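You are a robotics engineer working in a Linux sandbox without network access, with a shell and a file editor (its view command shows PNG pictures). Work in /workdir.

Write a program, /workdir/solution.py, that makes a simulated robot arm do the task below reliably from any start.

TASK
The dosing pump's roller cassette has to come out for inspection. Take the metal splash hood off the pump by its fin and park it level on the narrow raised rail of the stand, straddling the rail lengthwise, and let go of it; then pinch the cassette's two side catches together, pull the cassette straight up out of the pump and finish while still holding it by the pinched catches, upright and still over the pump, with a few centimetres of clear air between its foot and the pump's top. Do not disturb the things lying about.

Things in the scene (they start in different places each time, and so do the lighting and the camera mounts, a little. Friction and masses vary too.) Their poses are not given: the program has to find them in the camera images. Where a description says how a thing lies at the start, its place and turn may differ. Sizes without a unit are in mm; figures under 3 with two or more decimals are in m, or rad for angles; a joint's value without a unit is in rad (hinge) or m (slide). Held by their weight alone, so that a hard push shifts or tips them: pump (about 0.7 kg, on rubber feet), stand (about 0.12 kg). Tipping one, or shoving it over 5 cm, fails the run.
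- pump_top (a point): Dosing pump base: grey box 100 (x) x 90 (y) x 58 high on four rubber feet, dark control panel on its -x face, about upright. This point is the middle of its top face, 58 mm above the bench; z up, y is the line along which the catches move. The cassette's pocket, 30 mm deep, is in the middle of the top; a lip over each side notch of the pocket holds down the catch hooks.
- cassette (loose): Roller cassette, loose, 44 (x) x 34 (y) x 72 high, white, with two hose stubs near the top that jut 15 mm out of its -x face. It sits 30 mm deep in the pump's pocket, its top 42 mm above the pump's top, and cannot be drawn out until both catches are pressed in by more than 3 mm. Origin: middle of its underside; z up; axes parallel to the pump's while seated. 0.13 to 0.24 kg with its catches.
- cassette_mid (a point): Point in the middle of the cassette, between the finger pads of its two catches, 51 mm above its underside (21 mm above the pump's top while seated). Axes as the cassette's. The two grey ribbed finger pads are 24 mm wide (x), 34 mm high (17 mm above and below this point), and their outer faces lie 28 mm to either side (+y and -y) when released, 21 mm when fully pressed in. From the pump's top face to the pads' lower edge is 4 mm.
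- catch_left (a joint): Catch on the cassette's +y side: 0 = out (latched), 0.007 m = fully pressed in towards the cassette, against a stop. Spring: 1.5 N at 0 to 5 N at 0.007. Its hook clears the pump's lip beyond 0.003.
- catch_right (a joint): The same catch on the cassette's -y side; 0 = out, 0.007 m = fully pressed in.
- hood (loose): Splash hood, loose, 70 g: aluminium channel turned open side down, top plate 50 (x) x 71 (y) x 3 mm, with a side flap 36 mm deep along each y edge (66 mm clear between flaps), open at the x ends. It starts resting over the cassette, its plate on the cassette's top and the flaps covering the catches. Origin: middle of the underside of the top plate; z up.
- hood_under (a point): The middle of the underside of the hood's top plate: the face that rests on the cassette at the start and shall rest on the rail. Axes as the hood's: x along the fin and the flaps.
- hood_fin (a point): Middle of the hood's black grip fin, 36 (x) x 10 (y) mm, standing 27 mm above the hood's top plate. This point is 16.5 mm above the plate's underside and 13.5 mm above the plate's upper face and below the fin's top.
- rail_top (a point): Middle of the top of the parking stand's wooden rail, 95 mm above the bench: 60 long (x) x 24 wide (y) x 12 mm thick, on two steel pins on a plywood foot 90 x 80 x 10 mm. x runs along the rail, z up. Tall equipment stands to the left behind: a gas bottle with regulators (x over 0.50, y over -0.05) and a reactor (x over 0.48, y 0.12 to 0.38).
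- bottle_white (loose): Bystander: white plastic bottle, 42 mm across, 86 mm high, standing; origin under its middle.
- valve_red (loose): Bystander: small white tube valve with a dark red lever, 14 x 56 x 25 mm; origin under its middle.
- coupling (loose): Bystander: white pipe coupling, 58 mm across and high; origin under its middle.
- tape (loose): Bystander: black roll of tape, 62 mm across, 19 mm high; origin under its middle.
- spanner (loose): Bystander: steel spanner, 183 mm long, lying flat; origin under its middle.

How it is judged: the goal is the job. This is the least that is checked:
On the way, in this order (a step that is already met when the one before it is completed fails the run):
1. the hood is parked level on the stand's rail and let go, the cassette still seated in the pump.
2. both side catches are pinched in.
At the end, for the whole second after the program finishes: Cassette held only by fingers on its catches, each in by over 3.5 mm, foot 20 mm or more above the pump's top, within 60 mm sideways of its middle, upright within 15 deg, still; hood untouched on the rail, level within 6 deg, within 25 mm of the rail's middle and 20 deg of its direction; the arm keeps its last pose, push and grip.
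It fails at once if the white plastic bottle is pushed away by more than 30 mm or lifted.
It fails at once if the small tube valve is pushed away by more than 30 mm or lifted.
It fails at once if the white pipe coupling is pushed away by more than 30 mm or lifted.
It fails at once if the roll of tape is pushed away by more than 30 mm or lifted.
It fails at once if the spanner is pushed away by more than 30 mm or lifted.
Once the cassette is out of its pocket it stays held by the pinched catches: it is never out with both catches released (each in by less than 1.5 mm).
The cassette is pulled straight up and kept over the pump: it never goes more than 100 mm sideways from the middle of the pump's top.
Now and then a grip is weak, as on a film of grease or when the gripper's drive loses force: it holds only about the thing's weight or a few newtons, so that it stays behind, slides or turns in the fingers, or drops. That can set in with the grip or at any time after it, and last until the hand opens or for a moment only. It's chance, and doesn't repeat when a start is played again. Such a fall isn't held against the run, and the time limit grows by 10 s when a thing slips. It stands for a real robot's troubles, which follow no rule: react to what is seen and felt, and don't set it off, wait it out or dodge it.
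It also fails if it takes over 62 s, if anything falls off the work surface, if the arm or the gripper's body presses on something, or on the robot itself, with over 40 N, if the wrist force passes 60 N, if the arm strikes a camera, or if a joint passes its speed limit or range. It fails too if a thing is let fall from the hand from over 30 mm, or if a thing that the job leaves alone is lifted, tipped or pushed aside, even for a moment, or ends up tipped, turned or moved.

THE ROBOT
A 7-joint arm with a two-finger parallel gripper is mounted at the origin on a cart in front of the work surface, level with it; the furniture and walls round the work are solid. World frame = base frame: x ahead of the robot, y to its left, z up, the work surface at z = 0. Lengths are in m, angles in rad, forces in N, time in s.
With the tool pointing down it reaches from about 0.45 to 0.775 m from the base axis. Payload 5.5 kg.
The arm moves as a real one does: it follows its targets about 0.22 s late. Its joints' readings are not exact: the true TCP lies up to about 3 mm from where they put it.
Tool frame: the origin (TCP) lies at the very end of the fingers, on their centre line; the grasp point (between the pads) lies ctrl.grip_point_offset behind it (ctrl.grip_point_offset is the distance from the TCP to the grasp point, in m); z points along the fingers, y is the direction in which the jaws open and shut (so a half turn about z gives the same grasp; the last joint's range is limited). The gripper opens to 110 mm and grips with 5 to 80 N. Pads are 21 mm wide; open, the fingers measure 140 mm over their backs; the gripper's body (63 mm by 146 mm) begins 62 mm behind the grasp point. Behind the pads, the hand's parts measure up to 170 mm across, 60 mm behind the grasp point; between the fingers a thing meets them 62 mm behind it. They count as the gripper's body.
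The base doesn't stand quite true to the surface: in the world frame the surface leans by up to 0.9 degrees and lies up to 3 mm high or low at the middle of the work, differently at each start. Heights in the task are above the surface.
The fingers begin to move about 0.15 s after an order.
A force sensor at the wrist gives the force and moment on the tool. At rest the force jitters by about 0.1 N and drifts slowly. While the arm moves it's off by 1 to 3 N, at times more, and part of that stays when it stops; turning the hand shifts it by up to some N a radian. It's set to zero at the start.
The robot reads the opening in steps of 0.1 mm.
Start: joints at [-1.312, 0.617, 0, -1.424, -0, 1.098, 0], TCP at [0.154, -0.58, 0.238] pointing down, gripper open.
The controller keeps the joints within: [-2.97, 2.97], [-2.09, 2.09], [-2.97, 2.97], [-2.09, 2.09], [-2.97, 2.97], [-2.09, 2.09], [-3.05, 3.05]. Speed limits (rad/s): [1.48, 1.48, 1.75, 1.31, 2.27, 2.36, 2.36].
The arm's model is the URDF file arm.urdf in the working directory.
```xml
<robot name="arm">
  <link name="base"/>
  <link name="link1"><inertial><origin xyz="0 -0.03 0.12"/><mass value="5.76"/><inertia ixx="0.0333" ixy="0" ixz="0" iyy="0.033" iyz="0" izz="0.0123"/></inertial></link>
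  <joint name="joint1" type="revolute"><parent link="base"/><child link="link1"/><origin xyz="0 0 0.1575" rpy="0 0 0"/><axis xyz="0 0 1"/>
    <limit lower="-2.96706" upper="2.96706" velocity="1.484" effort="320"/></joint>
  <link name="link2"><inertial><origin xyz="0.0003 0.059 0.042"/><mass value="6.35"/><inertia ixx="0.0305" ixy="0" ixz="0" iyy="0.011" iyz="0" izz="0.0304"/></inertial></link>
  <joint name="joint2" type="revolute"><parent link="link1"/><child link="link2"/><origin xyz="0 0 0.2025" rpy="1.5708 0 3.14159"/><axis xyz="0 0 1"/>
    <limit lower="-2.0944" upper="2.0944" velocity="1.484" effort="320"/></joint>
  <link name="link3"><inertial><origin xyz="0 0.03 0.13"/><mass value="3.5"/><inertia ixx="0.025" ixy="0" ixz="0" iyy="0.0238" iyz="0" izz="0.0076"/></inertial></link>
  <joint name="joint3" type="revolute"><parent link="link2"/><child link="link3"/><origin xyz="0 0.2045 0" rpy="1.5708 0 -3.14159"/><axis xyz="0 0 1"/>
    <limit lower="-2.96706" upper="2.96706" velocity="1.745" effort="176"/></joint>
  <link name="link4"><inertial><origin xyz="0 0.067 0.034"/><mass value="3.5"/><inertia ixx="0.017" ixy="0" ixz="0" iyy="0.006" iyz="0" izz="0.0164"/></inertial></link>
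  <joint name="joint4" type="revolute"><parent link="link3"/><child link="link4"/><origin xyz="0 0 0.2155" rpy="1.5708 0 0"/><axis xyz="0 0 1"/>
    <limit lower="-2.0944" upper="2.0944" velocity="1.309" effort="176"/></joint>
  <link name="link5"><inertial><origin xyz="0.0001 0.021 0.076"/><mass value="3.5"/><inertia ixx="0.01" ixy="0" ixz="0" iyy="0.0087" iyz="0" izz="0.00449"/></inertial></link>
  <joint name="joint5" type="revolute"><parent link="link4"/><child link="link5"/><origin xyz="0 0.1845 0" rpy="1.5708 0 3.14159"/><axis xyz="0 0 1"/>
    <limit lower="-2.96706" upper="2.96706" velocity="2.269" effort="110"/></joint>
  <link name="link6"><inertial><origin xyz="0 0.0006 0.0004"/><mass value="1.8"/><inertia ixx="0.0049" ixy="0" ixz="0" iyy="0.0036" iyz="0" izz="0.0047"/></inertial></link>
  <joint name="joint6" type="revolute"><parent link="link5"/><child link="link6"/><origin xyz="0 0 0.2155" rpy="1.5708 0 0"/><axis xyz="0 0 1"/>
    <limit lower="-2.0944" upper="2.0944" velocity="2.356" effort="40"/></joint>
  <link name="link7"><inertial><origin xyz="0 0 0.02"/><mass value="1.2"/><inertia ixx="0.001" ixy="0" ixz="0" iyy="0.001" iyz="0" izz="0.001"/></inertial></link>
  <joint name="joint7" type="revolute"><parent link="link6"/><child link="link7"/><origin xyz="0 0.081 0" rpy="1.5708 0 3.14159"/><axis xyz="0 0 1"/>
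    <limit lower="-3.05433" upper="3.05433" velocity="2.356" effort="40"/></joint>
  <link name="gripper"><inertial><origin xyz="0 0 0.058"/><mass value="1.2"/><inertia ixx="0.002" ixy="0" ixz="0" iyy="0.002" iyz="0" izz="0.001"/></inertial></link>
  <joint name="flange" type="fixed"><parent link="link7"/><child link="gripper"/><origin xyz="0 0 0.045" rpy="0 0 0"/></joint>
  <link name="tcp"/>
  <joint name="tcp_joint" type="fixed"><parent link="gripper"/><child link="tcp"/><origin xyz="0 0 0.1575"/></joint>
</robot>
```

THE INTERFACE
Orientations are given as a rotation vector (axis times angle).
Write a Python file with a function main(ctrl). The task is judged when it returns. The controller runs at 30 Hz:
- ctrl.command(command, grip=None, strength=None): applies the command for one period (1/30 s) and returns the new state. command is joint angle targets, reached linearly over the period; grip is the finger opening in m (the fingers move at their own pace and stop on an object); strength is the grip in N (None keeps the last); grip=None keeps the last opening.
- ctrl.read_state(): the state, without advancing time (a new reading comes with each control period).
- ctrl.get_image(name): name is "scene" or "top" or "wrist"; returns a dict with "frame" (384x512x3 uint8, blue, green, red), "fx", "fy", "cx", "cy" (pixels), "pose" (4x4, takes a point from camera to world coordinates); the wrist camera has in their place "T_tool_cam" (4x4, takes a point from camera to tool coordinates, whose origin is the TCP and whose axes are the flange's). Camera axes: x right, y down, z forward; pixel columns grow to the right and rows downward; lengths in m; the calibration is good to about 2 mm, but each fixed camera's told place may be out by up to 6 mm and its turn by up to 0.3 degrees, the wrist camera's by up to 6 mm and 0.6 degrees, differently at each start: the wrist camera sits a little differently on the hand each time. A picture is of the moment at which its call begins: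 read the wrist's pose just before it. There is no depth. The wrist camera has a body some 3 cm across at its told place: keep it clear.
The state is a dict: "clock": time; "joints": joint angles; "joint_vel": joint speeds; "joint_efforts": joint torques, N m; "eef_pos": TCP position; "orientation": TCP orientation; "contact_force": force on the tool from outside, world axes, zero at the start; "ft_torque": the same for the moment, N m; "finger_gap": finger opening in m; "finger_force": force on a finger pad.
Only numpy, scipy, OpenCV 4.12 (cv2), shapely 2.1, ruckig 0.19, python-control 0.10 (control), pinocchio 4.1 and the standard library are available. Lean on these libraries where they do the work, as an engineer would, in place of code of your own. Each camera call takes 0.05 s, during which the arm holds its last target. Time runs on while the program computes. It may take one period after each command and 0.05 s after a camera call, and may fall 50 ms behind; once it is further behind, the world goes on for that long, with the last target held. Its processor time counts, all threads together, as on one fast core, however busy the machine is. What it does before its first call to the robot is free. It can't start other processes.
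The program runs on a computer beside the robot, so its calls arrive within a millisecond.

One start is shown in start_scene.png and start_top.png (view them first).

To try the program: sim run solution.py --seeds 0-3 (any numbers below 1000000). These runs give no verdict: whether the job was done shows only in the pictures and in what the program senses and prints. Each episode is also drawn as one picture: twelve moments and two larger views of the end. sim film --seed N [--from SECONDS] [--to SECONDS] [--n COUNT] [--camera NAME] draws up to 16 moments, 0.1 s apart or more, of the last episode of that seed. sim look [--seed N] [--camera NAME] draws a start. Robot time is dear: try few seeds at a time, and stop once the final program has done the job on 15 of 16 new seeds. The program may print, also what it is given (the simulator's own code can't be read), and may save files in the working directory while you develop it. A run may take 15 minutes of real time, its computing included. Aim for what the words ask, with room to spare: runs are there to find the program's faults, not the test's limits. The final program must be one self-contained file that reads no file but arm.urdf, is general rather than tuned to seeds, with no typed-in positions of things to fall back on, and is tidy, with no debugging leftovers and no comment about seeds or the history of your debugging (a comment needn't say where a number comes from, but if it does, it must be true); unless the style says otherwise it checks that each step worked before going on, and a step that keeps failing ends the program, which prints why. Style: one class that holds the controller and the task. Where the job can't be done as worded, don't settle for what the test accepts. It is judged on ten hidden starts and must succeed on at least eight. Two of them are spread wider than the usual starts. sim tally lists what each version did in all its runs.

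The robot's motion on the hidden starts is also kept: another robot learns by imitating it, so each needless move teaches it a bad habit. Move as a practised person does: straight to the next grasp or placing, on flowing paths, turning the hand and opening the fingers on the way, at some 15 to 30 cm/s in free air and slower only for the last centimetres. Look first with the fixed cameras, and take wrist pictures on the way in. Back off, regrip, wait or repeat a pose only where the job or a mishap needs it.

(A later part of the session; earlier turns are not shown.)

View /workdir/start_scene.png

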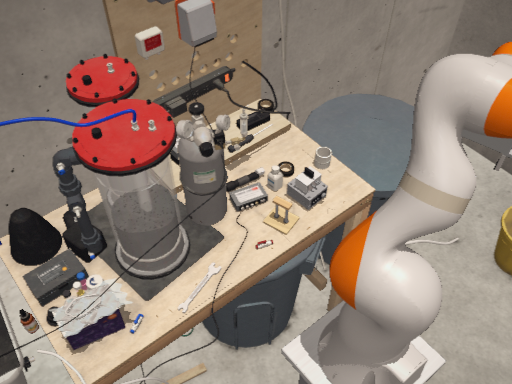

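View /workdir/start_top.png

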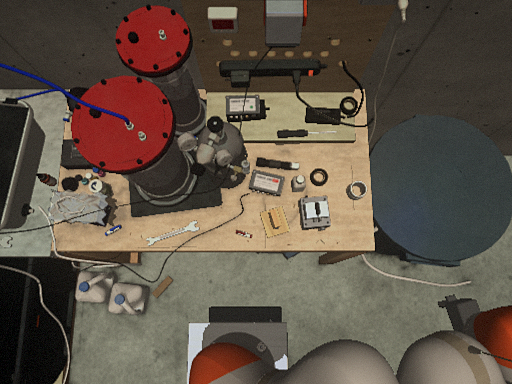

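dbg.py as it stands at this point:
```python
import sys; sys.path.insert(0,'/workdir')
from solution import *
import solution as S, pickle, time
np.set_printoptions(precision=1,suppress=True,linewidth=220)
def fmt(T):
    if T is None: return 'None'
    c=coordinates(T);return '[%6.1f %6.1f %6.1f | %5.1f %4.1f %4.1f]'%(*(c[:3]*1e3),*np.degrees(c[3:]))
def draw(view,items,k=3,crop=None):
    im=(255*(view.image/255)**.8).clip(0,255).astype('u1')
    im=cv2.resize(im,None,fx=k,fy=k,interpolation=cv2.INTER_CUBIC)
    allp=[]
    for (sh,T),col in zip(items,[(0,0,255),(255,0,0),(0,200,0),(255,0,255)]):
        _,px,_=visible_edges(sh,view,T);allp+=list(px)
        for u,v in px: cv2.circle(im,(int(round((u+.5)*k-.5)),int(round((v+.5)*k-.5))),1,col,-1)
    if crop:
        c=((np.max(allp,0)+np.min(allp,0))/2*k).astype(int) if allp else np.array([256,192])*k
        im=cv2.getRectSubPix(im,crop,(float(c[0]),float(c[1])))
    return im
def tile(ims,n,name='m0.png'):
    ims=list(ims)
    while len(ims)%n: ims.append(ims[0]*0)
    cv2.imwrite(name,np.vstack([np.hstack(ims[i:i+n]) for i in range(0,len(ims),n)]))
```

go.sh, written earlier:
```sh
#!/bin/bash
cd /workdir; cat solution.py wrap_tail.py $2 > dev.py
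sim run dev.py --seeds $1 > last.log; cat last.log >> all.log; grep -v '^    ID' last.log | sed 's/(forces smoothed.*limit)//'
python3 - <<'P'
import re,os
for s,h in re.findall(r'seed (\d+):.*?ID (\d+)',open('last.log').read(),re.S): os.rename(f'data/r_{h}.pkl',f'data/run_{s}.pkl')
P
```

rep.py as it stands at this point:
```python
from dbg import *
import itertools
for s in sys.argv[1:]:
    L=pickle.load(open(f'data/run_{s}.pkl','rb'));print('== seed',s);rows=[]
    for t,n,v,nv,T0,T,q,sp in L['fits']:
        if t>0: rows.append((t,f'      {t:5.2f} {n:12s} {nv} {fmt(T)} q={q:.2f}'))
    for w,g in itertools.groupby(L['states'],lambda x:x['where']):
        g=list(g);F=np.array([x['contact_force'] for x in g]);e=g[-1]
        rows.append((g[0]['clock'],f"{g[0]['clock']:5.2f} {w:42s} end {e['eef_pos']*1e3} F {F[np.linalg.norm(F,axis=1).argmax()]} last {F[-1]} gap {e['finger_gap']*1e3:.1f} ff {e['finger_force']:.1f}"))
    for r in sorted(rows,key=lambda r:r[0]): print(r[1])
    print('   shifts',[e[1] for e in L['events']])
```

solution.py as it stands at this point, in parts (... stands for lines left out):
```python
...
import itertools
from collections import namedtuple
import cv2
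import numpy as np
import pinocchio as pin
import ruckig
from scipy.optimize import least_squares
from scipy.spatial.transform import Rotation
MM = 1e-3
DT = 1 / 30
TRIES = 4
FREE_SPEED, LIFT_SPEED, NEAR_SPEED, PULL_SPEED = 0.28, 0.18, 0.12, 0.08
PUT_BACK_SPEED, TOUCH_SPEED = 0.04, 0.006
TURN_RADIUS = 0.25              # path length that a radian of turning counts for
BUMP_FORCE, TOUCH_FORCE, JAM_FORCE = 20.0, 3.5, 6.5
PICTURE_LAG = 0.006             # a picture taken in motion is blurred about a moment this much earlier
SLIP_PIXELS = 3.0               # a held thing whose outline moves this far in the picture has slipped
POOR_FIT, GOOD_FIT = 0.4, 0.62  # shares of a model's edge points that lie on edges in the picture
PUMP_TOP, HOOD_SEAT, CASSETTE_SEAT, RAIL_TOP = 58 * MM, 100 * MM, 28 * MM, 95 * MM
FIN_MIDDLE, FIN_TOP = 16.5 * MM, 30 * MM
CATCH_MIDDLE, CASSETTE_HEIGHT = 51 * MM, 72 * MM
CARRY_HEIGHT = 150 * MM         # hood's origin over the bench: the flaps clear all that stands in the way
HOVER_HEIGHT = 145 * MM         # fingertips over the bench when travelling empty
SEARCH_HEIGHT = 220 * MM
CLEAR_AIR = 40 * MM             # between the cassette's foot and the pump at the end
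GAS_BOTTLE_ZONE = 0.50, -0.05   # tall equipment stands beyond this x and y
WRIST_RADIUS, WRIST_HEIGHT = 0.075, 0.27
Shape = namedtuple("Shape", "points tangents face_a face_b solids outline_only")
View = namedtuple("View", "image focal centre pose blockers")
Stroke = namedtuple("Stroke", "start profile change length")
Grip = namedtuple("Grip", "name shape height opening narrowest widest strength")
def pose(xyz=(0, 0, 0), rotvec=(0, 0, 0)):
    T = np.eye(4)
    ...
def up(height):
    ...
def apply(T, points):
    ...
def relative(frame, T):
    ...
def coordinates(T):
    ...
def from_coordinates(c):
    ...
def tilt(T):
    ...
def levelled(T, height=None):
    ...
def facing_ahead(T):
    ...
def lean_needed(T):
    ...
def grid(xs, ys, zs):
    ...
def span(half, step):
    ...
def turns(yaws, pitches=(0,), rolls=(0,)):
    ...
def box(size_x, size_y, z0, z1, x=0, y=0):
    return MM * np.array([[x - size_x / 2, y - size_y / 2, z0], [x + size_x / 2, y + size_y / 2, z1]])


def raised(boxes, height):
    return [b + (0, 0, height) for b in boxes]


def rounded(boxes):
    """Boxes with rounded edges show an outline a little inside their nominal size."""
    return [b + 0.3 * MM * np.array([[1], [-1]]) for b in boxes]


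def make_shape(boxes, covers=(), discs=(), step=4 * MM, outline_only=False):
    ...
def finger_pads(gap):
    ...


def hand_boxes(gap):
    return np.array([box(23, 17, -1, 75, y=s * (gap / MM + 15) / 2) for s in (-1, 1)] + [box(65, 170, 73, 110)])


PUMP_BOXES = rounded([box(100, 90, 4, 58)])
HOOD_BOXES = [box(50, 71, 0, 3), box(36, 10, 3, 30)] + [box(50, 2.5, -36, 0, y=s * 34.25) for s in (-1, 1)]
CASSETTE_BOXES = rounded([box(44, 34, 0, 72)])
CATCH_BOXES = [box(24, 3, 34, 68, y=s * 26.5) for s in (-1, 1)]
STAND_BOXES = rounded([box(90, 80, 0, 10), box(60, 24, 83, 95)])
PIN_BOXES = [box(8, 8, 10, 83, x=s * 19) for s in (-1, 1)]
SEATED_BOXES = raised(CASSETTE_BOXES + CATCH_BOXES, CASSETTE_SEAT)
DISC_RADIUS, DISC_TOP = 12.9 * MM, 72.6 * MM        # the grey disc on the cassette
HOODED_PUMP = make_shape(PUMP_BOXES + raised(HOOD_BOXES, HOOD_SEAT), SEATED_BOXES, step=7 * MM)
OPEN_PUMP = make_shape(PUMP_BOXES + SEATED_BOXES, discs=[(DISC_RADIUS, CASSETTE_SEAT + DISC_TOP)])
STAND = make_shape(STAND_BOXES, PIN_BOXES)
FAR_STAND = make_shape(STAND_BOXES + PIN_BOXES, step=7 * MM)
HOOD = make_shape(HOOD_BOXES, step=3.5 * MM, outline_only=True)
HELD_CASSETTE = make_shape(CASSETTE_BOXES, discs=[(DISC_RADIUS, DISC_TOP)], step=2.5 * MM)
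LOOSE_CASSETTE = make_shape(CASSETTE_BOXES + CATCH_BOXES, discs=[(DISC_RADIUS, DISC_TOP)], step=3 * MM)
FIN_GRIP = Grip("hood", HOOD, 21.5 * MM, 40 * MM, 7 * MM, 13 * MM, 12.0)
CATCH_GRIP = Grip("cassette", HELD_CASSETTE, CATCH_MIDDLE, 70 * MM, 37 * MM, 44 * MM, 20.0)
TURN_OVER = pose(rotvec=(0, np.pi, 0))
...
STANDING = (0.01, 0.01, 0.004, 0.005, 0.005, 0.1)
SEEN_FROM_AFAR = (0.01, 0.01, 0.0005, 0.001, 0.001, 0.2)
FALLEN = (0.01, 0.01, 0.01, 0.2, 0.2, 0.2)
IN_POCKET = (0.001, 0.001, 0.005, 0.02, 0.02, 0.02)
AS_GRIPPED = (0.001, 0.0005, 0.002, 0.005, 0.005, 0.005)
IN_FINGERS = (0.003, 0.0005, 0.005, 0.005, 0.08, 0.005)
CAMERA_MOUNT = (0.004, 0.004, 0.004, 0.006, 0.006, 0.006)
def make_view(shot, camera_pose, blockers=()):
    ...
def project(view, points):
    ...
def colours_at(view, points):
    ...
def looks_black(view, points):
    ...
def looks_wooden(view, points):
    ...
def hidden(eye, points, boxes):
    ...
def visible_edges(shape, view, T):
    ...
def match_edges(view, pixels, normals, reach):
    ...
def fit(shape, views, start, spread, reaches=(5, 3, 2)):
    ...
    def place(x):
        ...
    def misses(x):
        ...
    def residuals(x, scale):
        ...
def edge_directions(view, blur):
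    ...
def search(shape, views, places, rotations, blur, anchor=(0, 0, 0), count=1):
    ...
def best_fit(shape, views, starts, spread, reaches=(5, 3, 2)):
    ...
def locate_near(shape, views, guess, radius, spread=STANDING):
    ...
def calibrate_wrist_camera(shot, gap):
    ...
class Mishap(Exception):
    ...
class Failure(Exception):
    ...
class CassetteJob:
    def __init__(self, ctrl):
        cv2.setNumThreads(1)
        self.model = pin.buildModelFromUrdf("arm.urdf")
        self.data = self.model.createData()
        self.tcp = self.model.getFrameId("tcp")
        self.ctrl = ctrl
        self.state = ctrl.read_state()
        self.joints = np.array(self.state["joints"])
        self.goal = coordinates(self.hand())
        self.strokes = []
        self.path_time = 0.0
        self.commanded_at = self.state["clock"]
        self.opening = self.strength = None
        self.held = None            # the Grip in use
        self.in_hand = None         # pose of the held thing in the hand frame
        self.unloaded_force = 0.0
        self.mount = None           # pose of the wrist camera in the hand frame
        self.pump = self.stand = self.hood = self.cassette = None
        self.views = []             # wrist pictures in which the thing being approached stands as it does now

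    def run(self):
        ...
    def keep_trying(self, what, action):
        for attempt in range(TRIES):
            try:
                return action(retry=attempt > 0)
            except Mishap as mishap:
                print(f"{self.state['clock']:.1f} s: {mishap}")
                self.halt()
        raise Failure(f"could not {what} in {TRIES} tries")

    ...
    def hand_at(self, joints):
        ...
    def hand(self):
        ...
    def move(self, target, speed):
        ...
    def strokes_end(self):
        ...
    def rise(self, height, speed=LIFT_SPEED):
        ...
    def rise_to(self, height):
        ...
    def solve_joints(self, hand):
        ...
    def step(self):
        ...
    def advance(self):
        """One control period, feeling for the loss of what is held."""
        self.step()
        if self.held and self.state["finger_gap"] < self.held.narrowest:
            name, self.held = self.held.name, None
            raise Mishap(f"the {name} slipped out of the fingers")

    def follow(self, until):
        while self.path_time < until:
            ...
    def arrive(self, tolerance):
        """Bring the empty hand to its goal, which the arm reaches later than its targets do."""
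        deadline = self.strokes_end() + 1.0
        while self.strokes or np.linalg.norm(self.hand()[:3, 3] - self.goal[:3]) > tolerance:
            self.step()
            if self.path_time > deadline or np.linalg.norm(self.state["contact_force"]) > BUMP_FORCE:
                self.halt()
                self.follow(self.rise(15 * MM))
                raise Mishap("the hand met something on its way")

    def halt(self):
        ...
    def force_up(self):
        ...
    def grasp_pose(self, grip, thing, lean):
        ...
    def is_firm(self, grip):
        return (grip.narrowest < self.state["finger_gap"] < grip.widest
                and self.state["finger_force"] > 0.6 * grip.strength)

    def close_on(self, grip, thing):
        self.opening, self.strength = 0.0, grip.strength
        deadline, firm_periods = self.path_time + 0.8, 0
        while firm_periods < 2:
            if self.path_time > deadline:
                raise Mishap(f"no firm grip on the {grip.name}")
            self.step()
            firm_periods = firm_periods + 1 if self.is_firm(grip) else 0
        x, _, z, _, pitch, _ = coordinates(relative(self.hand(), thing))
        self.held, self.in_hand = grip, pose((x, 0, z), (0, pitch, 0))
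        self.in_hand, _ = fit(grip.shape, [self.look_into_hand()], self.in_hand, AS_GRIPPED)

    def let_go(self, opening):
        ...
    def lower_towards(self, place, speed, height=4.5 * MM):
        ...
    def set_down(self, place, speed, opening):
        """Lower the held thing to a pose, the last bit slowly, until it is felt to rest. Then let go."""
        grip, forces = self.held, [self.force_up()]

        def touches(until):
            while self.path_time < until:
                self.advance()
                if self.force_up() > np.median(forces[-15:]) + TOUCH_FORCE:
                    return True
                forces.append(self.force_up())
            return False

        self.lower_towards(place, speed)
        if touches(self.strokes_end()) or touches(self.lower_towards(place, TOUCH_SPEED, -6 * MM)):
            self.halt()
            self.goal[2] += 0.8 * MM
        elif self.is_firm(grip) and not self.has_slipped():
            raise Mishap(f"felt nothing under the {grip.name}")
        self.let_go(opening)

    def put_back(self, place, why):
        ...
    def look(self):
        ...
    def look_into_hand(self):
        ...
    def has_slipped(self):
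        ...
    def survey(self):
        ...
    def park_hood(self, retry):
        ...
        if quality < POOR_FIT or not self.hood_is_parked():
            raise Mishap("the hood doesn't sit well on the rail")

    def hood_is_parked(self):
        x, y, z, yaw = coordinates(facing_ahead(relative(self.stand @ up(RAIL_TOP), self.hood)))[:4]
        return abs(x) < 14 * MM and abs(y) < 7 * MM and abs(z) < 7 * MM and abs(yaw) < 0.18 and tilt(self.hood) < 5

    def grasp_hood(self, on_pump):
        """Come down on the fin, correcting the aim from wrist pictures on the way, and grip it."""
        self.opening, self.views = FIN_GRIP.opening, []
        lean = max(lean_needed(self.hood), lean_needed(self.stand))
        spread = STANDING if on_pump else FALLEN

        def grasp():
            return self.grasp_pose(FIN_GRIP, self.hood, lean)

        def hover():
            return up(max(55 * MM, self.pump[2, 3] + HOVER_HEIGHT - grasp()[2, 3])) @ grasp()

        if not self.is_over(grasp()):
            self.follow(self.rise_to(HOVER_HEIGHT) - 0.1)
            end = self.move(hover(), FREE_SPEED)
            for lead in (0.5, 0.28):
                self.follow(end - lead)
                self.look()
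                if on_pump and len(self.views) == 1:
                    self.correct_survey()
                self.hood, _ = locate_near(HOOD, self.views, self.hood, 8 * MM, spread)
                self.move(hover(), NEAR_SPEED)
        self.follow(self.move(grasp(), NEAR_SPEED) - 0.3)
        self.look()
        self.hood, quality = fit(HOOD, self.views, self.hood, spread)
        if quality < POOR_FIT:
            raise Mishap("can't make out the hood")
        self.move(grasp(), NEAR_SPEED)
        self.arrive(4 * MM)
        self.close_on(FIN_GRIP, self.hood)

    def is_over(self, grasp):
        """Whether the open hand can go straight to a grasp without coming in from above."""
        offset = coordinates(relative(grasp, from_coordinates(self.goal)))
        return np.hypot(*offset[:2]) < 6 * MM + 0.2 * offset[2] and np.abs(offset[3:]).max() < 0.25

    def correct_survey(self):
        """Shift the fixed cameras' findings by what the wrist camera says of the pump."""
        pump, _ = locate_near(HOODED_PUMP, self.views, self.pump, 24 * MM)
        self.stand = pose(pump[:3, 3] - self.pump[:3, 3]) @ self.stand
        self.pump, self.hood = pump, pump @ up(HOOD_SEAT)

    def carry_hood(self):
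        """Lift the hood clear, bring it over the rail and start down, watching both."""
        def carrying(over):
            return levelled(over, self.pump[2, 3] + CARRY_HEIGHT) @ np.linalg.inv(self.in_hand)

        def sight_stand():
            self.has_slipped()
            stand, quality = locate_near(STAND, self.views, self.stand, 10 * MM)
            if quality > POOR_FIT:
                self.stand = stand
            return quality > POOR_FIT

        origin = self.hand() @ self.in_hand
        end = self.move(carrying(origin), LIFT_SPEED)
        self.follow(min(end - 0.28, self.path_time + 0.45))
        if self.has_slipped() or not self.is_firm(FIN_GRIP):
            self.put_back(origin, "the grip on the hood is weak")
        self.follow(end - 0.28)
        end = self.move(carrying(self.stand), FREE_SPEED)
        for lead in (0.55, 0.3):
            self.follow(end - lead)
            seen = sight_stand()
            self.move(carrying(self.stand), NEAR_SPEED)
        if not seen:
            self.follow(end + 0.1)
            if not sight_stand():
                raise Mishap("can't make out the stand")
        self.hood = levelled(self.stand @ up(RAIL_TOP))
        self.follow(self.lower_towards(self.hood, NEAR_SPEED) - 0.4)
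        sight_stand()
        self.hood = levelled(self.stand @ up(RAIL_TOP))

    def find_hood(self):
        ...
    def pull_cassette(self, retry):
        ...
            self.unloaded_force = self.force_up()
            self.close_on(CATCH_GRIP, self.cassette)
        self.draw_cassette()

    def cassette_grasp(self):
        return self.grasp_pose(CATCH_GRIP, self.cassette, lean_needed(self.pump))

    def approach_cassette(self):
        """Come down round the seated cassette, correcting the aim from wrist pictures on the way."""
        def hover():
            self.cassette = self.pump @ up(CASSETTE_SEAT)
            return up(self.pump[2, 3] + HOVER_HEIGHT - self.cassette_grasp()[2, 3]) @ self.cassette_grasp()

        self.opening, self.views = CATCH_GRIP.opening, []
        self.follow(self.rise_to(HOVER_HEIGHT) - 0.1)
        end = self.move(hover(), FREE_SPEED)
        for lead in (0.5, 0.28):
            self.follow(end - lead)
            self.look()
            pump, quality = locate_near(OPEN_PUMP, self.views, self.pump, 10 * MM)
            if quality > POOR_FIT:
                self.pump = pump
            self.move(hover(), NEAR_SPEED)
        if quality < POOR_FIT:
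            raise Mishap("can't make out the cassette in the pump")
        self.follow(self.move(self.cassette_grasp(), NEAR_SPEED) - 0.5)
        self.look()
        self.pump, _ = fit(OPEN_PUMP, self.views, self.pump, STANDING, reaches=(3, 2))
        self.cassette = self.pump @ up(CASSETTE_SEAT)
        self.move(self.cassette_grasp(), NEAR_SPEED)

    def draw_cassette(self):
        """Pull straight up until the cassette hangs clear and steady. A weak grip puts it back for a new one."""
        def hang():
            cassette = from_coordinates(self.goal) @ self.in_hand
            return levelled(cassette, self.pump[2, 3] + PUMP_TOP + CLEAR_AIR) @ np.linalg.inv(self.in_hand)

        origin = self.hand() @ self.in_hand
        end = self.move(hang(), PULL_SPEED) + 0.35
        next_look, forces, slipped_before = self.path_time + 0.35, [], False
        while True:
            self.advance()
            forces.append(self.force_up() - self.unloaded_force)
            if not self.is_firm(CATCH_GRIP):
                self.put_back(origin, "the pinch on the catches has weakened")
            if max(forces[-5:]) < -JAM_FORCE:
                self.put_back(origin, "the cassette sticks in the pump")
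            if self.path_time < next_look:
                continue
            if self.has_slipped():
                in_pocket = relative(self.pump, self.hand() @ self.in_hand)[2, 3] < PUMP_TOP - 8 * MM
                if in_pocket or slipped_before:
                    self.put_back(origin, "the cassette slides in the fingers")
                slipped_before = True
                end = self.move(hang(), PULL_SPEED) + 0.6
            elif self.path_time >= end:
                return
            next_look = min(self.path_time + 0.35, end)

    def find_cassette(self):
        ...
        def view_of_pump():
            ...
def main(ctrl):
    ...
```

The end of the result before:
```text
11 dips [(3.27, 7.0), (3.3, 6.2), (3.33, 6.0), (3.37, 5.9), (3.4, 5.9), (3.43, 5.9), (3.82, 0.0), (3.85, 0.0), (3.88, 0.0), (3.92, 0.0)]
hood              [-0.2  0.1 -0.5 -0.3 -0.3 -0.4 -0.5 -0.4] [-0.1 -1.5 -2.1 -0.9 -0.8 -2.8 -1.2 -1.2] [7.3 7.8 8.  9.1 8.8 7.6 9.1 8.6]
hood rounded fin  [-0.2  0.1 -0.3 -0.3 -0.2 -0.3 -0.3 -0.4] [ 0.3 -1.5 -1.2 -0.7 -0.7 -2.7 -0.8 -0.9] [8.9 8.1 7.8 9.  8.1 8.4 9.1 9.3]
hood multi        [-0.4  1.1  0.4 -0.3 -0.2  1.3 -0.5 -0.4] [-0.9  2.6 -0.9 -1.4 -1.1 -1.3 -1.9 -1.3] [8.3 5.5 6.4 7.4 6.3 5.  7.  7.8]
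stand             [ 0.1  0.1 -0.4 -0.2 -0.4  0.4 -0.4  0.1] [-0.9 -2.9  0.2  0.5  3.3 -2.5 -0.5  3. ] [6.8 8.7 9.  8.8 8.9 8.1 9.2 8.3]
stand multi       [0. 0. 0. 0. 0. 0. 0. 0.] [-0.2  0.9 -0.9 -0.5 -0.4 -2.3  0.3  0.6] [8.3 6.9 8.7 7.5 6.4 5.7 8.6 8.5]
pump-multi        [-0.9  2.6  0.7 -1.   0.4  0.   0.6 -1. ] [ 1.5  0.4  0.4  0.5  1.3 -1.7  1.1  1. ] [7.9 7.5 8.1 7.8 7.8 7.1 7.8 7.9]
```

```bash
cd /workdir; python3 - <<'E'
s=open('solution.py').read()
def rep(a,b):
    global s
    assert s.count(a)==1,a
    s=s.replace(a,b)
def between(a,b,new):
    global s
    i=s.index(a);j=s.index(b,i);s=s[:i]+new+s[j:]
rep("HOOD_BOXES = [box(50, 71, 0, 3), box(36, 10, 3, 30)] + [box(50, 2.5, -36, 0, y=s * 34.25) for s in (-1, 1)]",
    "FLAP_BOXES = [box(50, 2.5, -36, 0, y=s * 34.25) for s in (-1, 1)]\nHOOD_BOXES = [box(50, 71, 0, 3)] + FLAP_BOXES + rounded([box(36, 10, 3, 30)], 0.6)")
rep('''def rounded(boxes):''','def rounded(boxes, inset=0.3):');rep("b + 0.3 * MM *","b + inset * MM *")
rep("        self.views = []             # wrist pictures in which the thing being approached stands as it does now","        self.views = []             # the last few wrist pictures")
rep("        self.unloaded_force = 0.0\n","        self.felt_weak = False      # whether the pads' force has sagged since the grip was made\n        self.unloaded_force = 0.0\n")
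rep('''            raise Mishap(f"the {name} slipped out of the fingers")
''','''            raise Mishap(f"the {name} slipped out of the fingers")
        if self.held and not self.is_firm(self.held):
            self.felt_weak = True
''')
rep('feeling for the loss of what is held."""','feeling whether what is held is still held well."""')
rep('''self.state["finger_force"] > 0.6 * grip.strength''','''self.state["finger_force"] > 0.7 * grip.strength''')
rep("        self.held, self.in_hand = grip, pose((x, 0, z), (0, pitch, 0))","        self.held, self.in_hand, self.felt_weak = grip, pose((x, 0, z), (0, pitch, 0)), False")
rep("        elif self.is_firm(grip) and not self.has_slipped():","        elif not (self.felt_weak or self.has_slipped()):")
rep('''        self.halt()
        self.set_down(place, PUT''','''        self.felt_weak = True
        self.halt()
        self.follow(self.path_time + 0.25)      # the jolt of braking would be taken for a touch
        self.set_down(place, PUT''')
between("    def grasp_hood(","    def is_over(",'''    def grasp_hood(self, on_pump):
        """Come down on the fin, correcting the aim from wrist pictures on the way, and grip it."""
        self.opening = FIN_GRIP.opening
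        lean = max(lean_needed(self.hood), lean_needed(self.stand))
        spread = STANDING if on_pump else FALLEN

        def grasp():
            return self.grasp_pose(FIN_GRIP, self.hood, lean)

        def hover():
            return up(max(55 * MM, self.pump[2, 3] + HOVER_HEIGHT - grasp()[2, 3])) @ grasp()

        if on_pump or not self.is_over(grasp()):
            self.follow(self.rise_to(HOVER_HEIGHT) - 0.1)
            self.follow(self.move(hover(), FREE_SPEED) - 0.3)
            if on_pump:
                self.correct_survey(self.look())
            self.move(hover(), NEAR_SPEED)
        self.follow(self.move(up(4 * MM) @ grasp(), NEAR_SPEED) - 0.22)
        hood, quality = locate_near(HOOD, [self.look()], self.hood, 10 * MM, spread)
        if quality < POOR_FIT:
            raise Mishap("can't make out the hood")
        self.hood = hood
        self.move(grasp(), NEAR_SPEED)
        self.arrive(4 * MM)
        self.close_on(FIN_GRIP, self.hood)

''')
rep("def correct_survey(self):","def correct_survey(self, view):");rep("HOODED_PUMP, self.views, self.pump, 24","HOODED_PUMP, [view], self.pump, 24")
rep('''        self.follow(min(end - 0.28, self.path_time + 0.45))
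        if self.has_slipped() or not self.is_firm(FIN_GRIP):
''','''        look_at = min(end - 0.28, self.path_time + 0.45)
        while self.path_time < look_at and not self.felt_weak:
            self.advance()
        if self.felt_weak or self.has_slipped():
''')
between("    def approach_cassette(","    def draw_cassette(",'''    def approach_cassette(self):
        """Come down round the seated cassette, correcting the aim from wrist pictures on the way."""
        def hover():
            return up(self.pump[2, 3] + HOVER_HEIGHT - self.cassette_grasp()[2, 3]) @ self.cassette_grasp()

        def sight():
            pump, quality = locate_near(OPEN_PUMP, [self.look()], self.pump, 10 * MM)
            if quality > POOR_FIT:
                self.pump, self.cassette = pump, pump @ up(CASSETTE_SEAT)
            return quality > POOR_FIT

        self.opening, self.cassette = CATCH_GRIP.opening, self.pump @ up(CASSETTE_SEAT)
        self.follow(self.rise_to(HOVER_HEIGHT) - 0.1)
        self.follow(self.move(hover(), FREE_SPEED) - 0.3)
        sight()
        self.move(hover(), NEAR_SPEED)
        self.follow(self.move(up(4 * MM) @ self.cassette_grasp(), NEAR_SPEED) - 0.45)
        if not sight():
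            raise Mishap("can't make out the cassette in the pump")
        self.move(self.cassette_grasp(), NEAR_SPEED)

''')
rep('''            if not self.is_firm(CATCH_GRIP):
                self.put_back''','''            if self.felt_weak:
                self.put_back''')
open('solution.py','w').write(s)
E
cat > mkfault.py <<'E'
import sys
# usage: mkfault.py where delay gap duration
w,d,g,dur=sys.argv[1],*map(float,sys.argv[2:5])
open('fault.py','w').write(f'''
_t0=[None]
def _FAULT(s,grip,strength):
    last=_LOG['states'][-1]['where'] if _LOG['states'] else ''
    if _t0[0] is None and {w!r} in last: _t0[0]=s.t+{d}
    if _t0[0] is not None and _t0[0]<=s.t<_t0[0]+{dur} and grip==0: return {g},strength
    return grip,strength
''')
E
python3 mkfault.py carry_hood 0.95 0.014 0.25; ./go.sh 18-21 fault.py
```

```text
seed 18: ran (25.38 s, 17.33 s of it while the program computed)
  peaks : {'wrist_N': 9.5, 'joint_speed': 0.52}
  printed:
    5.1 s: the hood slipped out of the fingers
    6.1 s: can't find the hood with its fin up
    12.9 s: can't find the hood with its fin up
    19.1 s: can't find the hood with its fin up
    Stopped: could not park the hood in 4 tries.
seed 19: ran (19.94 s, 9.66 s of it while the program computed)
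  peaks : {'wrist_N': 9.98, 'joint_speed': 0.41}
  printed:
    5.2 s: the hood slipped out of the fingers
    14.0 s: can't make out the hood
    15.0 s: can't find the hood with its fin up
    16.9 s: can't find the hood with its fin up
    Stopped: could not park the hood in 4 tries.
seed 20: ran (16.84 s, 8.88 s of it while the program computed)
  peaks : {'wrist_N': 7.46, 'joint_speed': 0.37}
  printed:
    5.0 s: the hood slipped out of the fingers
    6.0 s: can't find the hood with its fin up
    9.3 s: can't find the hood with its fin up
    12.3 s: can't find the hood with its fin up
    Stopped: could not park the hood in 4 tries.
seed 21: stopped at 13.67 s: the force at the wrist passed 60 N (13.67 s, 6.49 s of it while the program computed)
  peaks : {'wrist_N': 63.48, 'joint_speed': 0.53}
  printed:
    4.8 s: the hood slipped out of the fingers
seed 18 drawn, picture: /workdir/pics/film_48_18.png
seed 19 drawn, picture: /workdir/pics/film_48_19.png
seed 20 drawn, picture: /workdir/pics/film_48_20.png
seed 21 drawn, picture: /workdir/pics/film_48_21.png
4 run
```

```bash
cd /workdir; python3 - <<'E'
from dbg import *
ims=[]
for s in range(18,22):
    L=pickle.load(open(f'data/run_{s}.pkl','rb'))
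    t=next(x['clock'] for x in L['states'] if 'find_hood' in x['where'])
    for n,st,c in [x for x in L['shots'] if x[1]['clock']>t][:3]:
        im=(255*(c['frame']/255)**.8).astype('u1');cv2.putText(im,f"{s} {st['clock']:.2f}",(5,20),0,.6,(0,255,255),2);ims.append(im)
tile(ims,3)
E
python3 rep.py 21 19 18| cut -c1-170 | awk '/find_hood/{f=1} /==/{f=0;print} f' | head -120
```

View /workdir/m0.png

```text
== seed 21
 4.88 park_hood/find_hood/let_go                 end [ 479. -151.  151.] F [-0.9  3.7 -3. ] last [0.7 0.3 0.6] gap 30.1 ff 0.0
       5.11 HOOD         1 [ 479.2 -147.5   95.1 | -15.1  2.3 -0.0] q=0.45
 5.19 park_hood/find_hood/arrive                 end [ 479.9 -152.9  209. ] F [ 0.4  1.7 -0.8] last [ 1.  -0.2  1.4] gap 40.0 ff 0.0
       5.86 HOOD         1 [ 524.0 -306.3    8.8 | -17.2  3.4  5.4] q=0.54
       5.86 HOOD         1 [ 506.0 -285.3   29.3 |  75.7 -1.9 -2.6] q=0.55
       5.86 HOOD         1 [ 523.7 -303.4   18.6 | -18.8 11.3  4.3] q=0.46
       5.86 HOOD         1 [ 516.3 -286.8   32.9 |  73.0 -4.4  1.9] q=0.48
       5.86 HOOD         1 [ 524.7 -278.2   62.4 | -15.2 -1.4 13.7] q=0.53
       5.86 HOOD         1 [ 543.8 -300.7   17.4 |  73.2  4.6 -1.2] q=0.61
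       5.86 HOOD         1 [ 521.3 -306.3   44.1 | -16.7 -0.8 -35.1] q=0.70
       5.86 HOOD         1 [ 520.9 -304.9   54.0 | -19.2  6.9 -39.7] q=0.52
       5.86 HOOD         1 [ 515.4 -283.3   44.5 |  70.1 -1.9 16.8] q=0.41
       5.86 HOOD         1 [ 511.1 -280.6   48.6 |  72.1 -3.7 12.7] q=0.50
       5.86 HOOD         1 [ 518.3 -318.7   17.3 | -19.9 -0.5 -39.7] q=0.34
       5.86 HOOD         1 [ 514.8 -312.2   29.8 | -19.3 17.0 -39.0] q=0.27
12.31 park_hood/grasp_hood/advance               end [ 522.8 -300.9  114. ] F [-2.7 13.3 63.6] last [-2.7 13.3 63.6] gap 35.3 ff 28.5
   shifts [0.5, 0.7, 0.6]
== seed 19
 5.22 park_hood/find_hood/let_go                 end [ 466.3 -271.9  141.9] F [ 0.7 -1.7 -3.2] last [0.1 0.6 0.2] gap 30.1 ff 0.0
       5.45 HOOD         1 [ 456.9 -280.7   87.7 | -13.8  1.5  4.1] q=0.26
 5.53 park_hood/find_hood/arrive                 end [ 466.6 -270.8  206. ] F [-1.3  1.8 -0.4] last [-0.2  0.4  0.7] gap 40.0 ff 0.0
       6.23 HOOD         1 [ 454.7 -119.2   17.5 |  10.9 -3.5  4.7] q=0.48
       6.23 HOOD         1 [ 478.6 -128.8   37.4 | -77.1 -12.0  1.0] q=0.57
       6.23 HOOD         1 [ 476.4 -119.6   24.0 | -72.6 -8.7 -0.1] q=0.52
       6.23 HOOD         1 [ 454.3 -118.7   19.3 |  11.2 -4.0  0.2] q=0.48
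       6.23 HOOD         1 [ 458.0 -127.4   45.4 |  11.9 -5.9 -7.1] q=0.44
       6.23 HOOD         1 [ 476.1 -127.1   52.3 | -68.6  8.3  0.6] q=0.36
       6.23 HOOD         1 [ 389.1 -235.3   78.5 |   1.9 39.9  6.7] q=0.63
       6.23 HOOD         1 [ 357.0 -227.2    6.6 |   3.6 40.2  9.6] q=0.48
       6.23 HOOD         1 [ 459.0 -131.2   70.4 |  17.8 -3.5 41.3] q=0.51
       6.23 HOOD         1 [ 440.7 -107.7   63.8 | -65.1  9.3  1.5] q=0.35
       6.23 HOOD         1 [ 458.0 -127.5   66.1 |  19.6 -3.2 39.5] q=0.36
       6.23 HOOD         1 [ 362.1 -228.7   17.8 |   4.6 39.5 15.9] q=0.40
12.68 park_hood/grasp_hood/advance               end [ 395.8 -236.5  121.5] F [-0.7 -1.3 -1.4] last [-0.1  0.4 -0.6] gap 40.0 ff 0.0
      14.02 HOOD         1 [ 385.6 -227.7   77.6 |  -8.0 41.1  5.9] q=0.26
      14.02 HOOD         1 [ 390.2 -228.7   76.1 |  -6.2 40.1  5.5] q=0.24
14.15 park_hood/find_hood/arrive                 end [ 396.  -236.6  212.8] F [ 0.5  0.8 -6.2] last [-0.6  0.2 -0.3] gap 40.0 ff 0.0
      14.98 HOOD         1 [ 276.6 -174.9   32.2 |  77.7 -0.4  4.5] q=0.30
      14.98 HOOD         1 [ 251.7 -169.4   13.5 |  77.7 -0.7  5.8] q=0.33
      14.98 HOOD         1 [ 237.3 -166.3    0.1 |  77.8 -0.3 -5.3] q=0.36
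      14.98 HOOD         1 [ 260.5 -171.4   20.4 |  77.7 -0.7  4.8] q=0.30
      14.98 HOOD         1 [ 285.5 -176.9   38.9 |  77.7 -0.8  5.5] q=0.31
      14.98 HOOD         1 [ 355.5 -201.7    0.5 |  -2.1  4.1  2.8] q=0.39
      14.98 HOOD         1 [ 404.6 -241.2   36.6 |  49.8 -43.2 -43.4] q=0.36
      14.98 HOOD         1 [ 276.6 -174.9   32.2 |  77.7 -0.4  4.5] q=0.30
      14.98 HOOD         1 [ 251.7 -169.4   13.5 |  77.7 -0.7  5.8] q=0.33
      14.98 HOOD         1 [ 237.3 -166.3    0.1 |  77.8 -0.3 -5.3] q=0.36
      14.98 HOOD         1 [ 389.8 -210.6    9.1 | -43.8 -46.2 38.1] q=0.34
      14.98 HOOD         1 [ 398.5 -211.8   26.5 | -50.1 -42.2 40.2] q=0.20
      14.98 HOOD         1 [ 399.7 -233.3   80.5 |   0.8 38.0 10.3] q=0.38
      16.85 HOOD         1 [ 246.8 -168.4   11.2 |  77.8 -0.5  3.7] q=0.30
      16.85 HOOD         1 [ 265.0 -172.4   24.9 |  77.6 -1.0  4.1] q=0.31
      16.85 HOOD         1 [ 233.5 -165.4    1.1 |  77.8 -0.4  3.1] q=0.30
      16.85 HOOD         1 [ 280.7 -175.8   36.5 |  77.7 -0.9  4.3] q=0.32
      16.85 HOOD         1 [ 356.1 -201.0   -1.6 |  -2.4 -2.0  2.8] q=0.37
      16.85 HOOD         1 [ 370.2 -213.2   24.2 |  -0.8  3.0  0.2] q=0.34
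      16.85 HOOD         1 [ 385.9 -237.8    2.6 |  56.0 -36.2 -46.3] q=0.44
      16.85 HOOD         1 [ 411.8 -242.8   46.8 |  53.2 -41.8 -45.3] q=0.36
      16.85 HOOD         1 [ 424.0 -244.8   67.3 |  54.2 -41.7 -46.0] q=0.42
      16.85 HOOD         1 [ 409.3 -227.8   41.4 |  49.6 -42.8 -41.6] q=0.36
      16.85 HOOD         1 [ 424.4 -230.2   66.7 |  48.8 -46.9 -42.2] q=0.37
      16.85 HOOD         1 [ 268.6 -173.1   22.2 |  77.8 -0.7 -16.8] q=0.30
   shifts [0.5, 0.3, 0.5, 27.2]
== seed 18
 5.14 park_hood/find_hood/let_go                 end [ 511.7 -321.2  154.1] F [ 1.1 -4.3 -1.9] last [ 0.1 -0.1  0.6] gap 30.1 ff 0.0
       5.38 HOOD         1 [ 513.3 -342.3   91.0 |   3.3  6.9 -1.5] q=0.30
 5.46 park_hood/find_hood/arrive                 end [ 511.1 -318.8  218.7] F [-0.6 -0.7 -1.9] last [ 0.1 -0.3  0.3] gap 40.0 ff 0.0
       6.12 HOOD         1 [ 413.0 -208.9   51.5 | -20.1 -2.4  3.0] q=0.47
       6.12 HOOD         1 [ 431.9 -204.2  105.4 |  64.9  3.6 -6.5] q=0.39
       6.12 HOOD         1 [ 530.6 -199.6   93.5 |  81.1 -1.4  3.2] q=0.37
       6.12 HOOD         1 [ 498.7 -197.9   93.0 | -71.6  5.3 -0.5] q=0.33
       6.12 HOOD         1 [ 409.6 -209.8   50.6 | -23.4 -10.2  7.4] q=0.36
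       6.12 HOOD         1 [ 623.7 -224.6   64.3 |   5.4  5.3  5.0] q=0.31
       6.12 HOOD         1 [ 475.1 -155.7   44.2 | -17.1 23.9  2.0] q=0.46
       6.12 HOOD         1 [ 474.2 -154.7   41.9 | -17.1 23.9  0.5] q=0.49
       6.12 HOOD         1 [ 618.9 -156.8   55.3 |  78.1 -18.8 18.6] q=0.36
       6.12 HOOD         1 [ 433.8 -207.2  100.7 |  73.2 -21.1 -42.7] q=0.49
       6.12 HOOD         1 [ 428.7 -199.7   92.1 |  55.0  4.3 -35.4] q=0.43
       6.12 HOOD         1 [ 607.4 -227.0   44.1 |  79.2 -24.7 -3.7] q=0.37
       6.12 HOOD         1 [ 523.8 -339.7   95.4 |   3.1 -7.5  3.0] q=0.41
      12.87 HOOD         1 [ 415.1 -210.9   54.8 | -20.1 -0.4  1.6] q=0.43
      12.87 HOOD         1 [ 531.2 -201.2   98.6 |  79.7 -0.9  1.8] q=0.37
      12.87 HOOD         1 [ 637.0 -200.7    3.2 |  -5.4  4.8  3.4] q=0.27
      12.87 HOOD         1 [ 498.5 -196.8   88.3 | -71.6  2.4 -0.9] q=0.34
      12.87 HOOD         1 [ 623.4 -224.0   62.5 |   2.3  4.7  4.7] q=0.22
      12.87 HOOD         1 [ 529.2 -197.8   93.1 |  80.8  1.6  0.9] q=0.36
      12.87 HOOD         1 [ 473.6 -153.5   39.1 | -17.1 23.4 -1.6] q=0.45
      12.87 HOOD         1 [ 478.1 -161.7   54.7 | -17.1 23.3  2.5] q=0.39
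      12.87 HOOD         1 [ 431.7 -202.0  100.3 |  57.0  6.0 -39.9] q=0.30
      12.87 HOOD         1 [ 607.5 -227.2   45.3 |  78.7 -22.7 -4.9] q=0.36
      12.87 HOOD         1 [ 419.6 -193.8   80.1 |  57.2 -3.4 -41.0] q=0.35
      12.87 HOOD         1 [ 445.6 -214.0  109.2 |  71.7 -19.1 -45.7] q=0.40
      12.87 HOOD         1 [ 517.2 -328.9   85.5 |   3.5  0.2 -0.5] q=0.34
      19.07 HOOD         1 [ 414.3 -210.0   53.9 | -20.8 -1.8  2.5] q=0.49
      19.07 HOOD         1 [ 528.5 -202.9   96.3 |  81.6 -7.8  0.6] q=0.42
      19.07 HOOD         1 [ 528.9 -196.1   91.8 |  81.2  3.2  0.6] q=0.34
      19.07 HOOD         1 [ 592.1 -203.8  112.6 | -18.1 -1.3  1.8] q=0.48
      19.07 HOOD         1 [ 610.5 -213.1   -1.9 |  59.2  4.0 -0.9] q=0.33
      19.07 HOOD         1 [ 635.7 -205.5   10.1 |  -0.3  4.7 -1.0] q=0.25
      19.07 HOOD         1 [ 471.7 -172.6   47.1 | -28.8 38.7 -36.3] q=0.39
      19.07 HOOD         1 [ 607.2 -227.7   46.5 |  78.5 -17.1 -4.1] q=0.35
      19.07 HOOD         1 [ 473.7 -153.6   39.1 | -17.1 23.2 -0.8] q=0.44
      19.07 HOOD         1 [ 421.1 -192.3   83.5 |  55.5  5.3 -42.0] q=0.29
      19.07 HOOD         1 [ 443.7 -212.5  106.9 |  69.9 -17.1 -43.9] q=0.46
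      19.07 HOOD         1 [ 432.2 -202.2  100.3 |  56.7  5.2 -40.9] q=0.30
   shifts [0.2, 0.5, 0.6]
```

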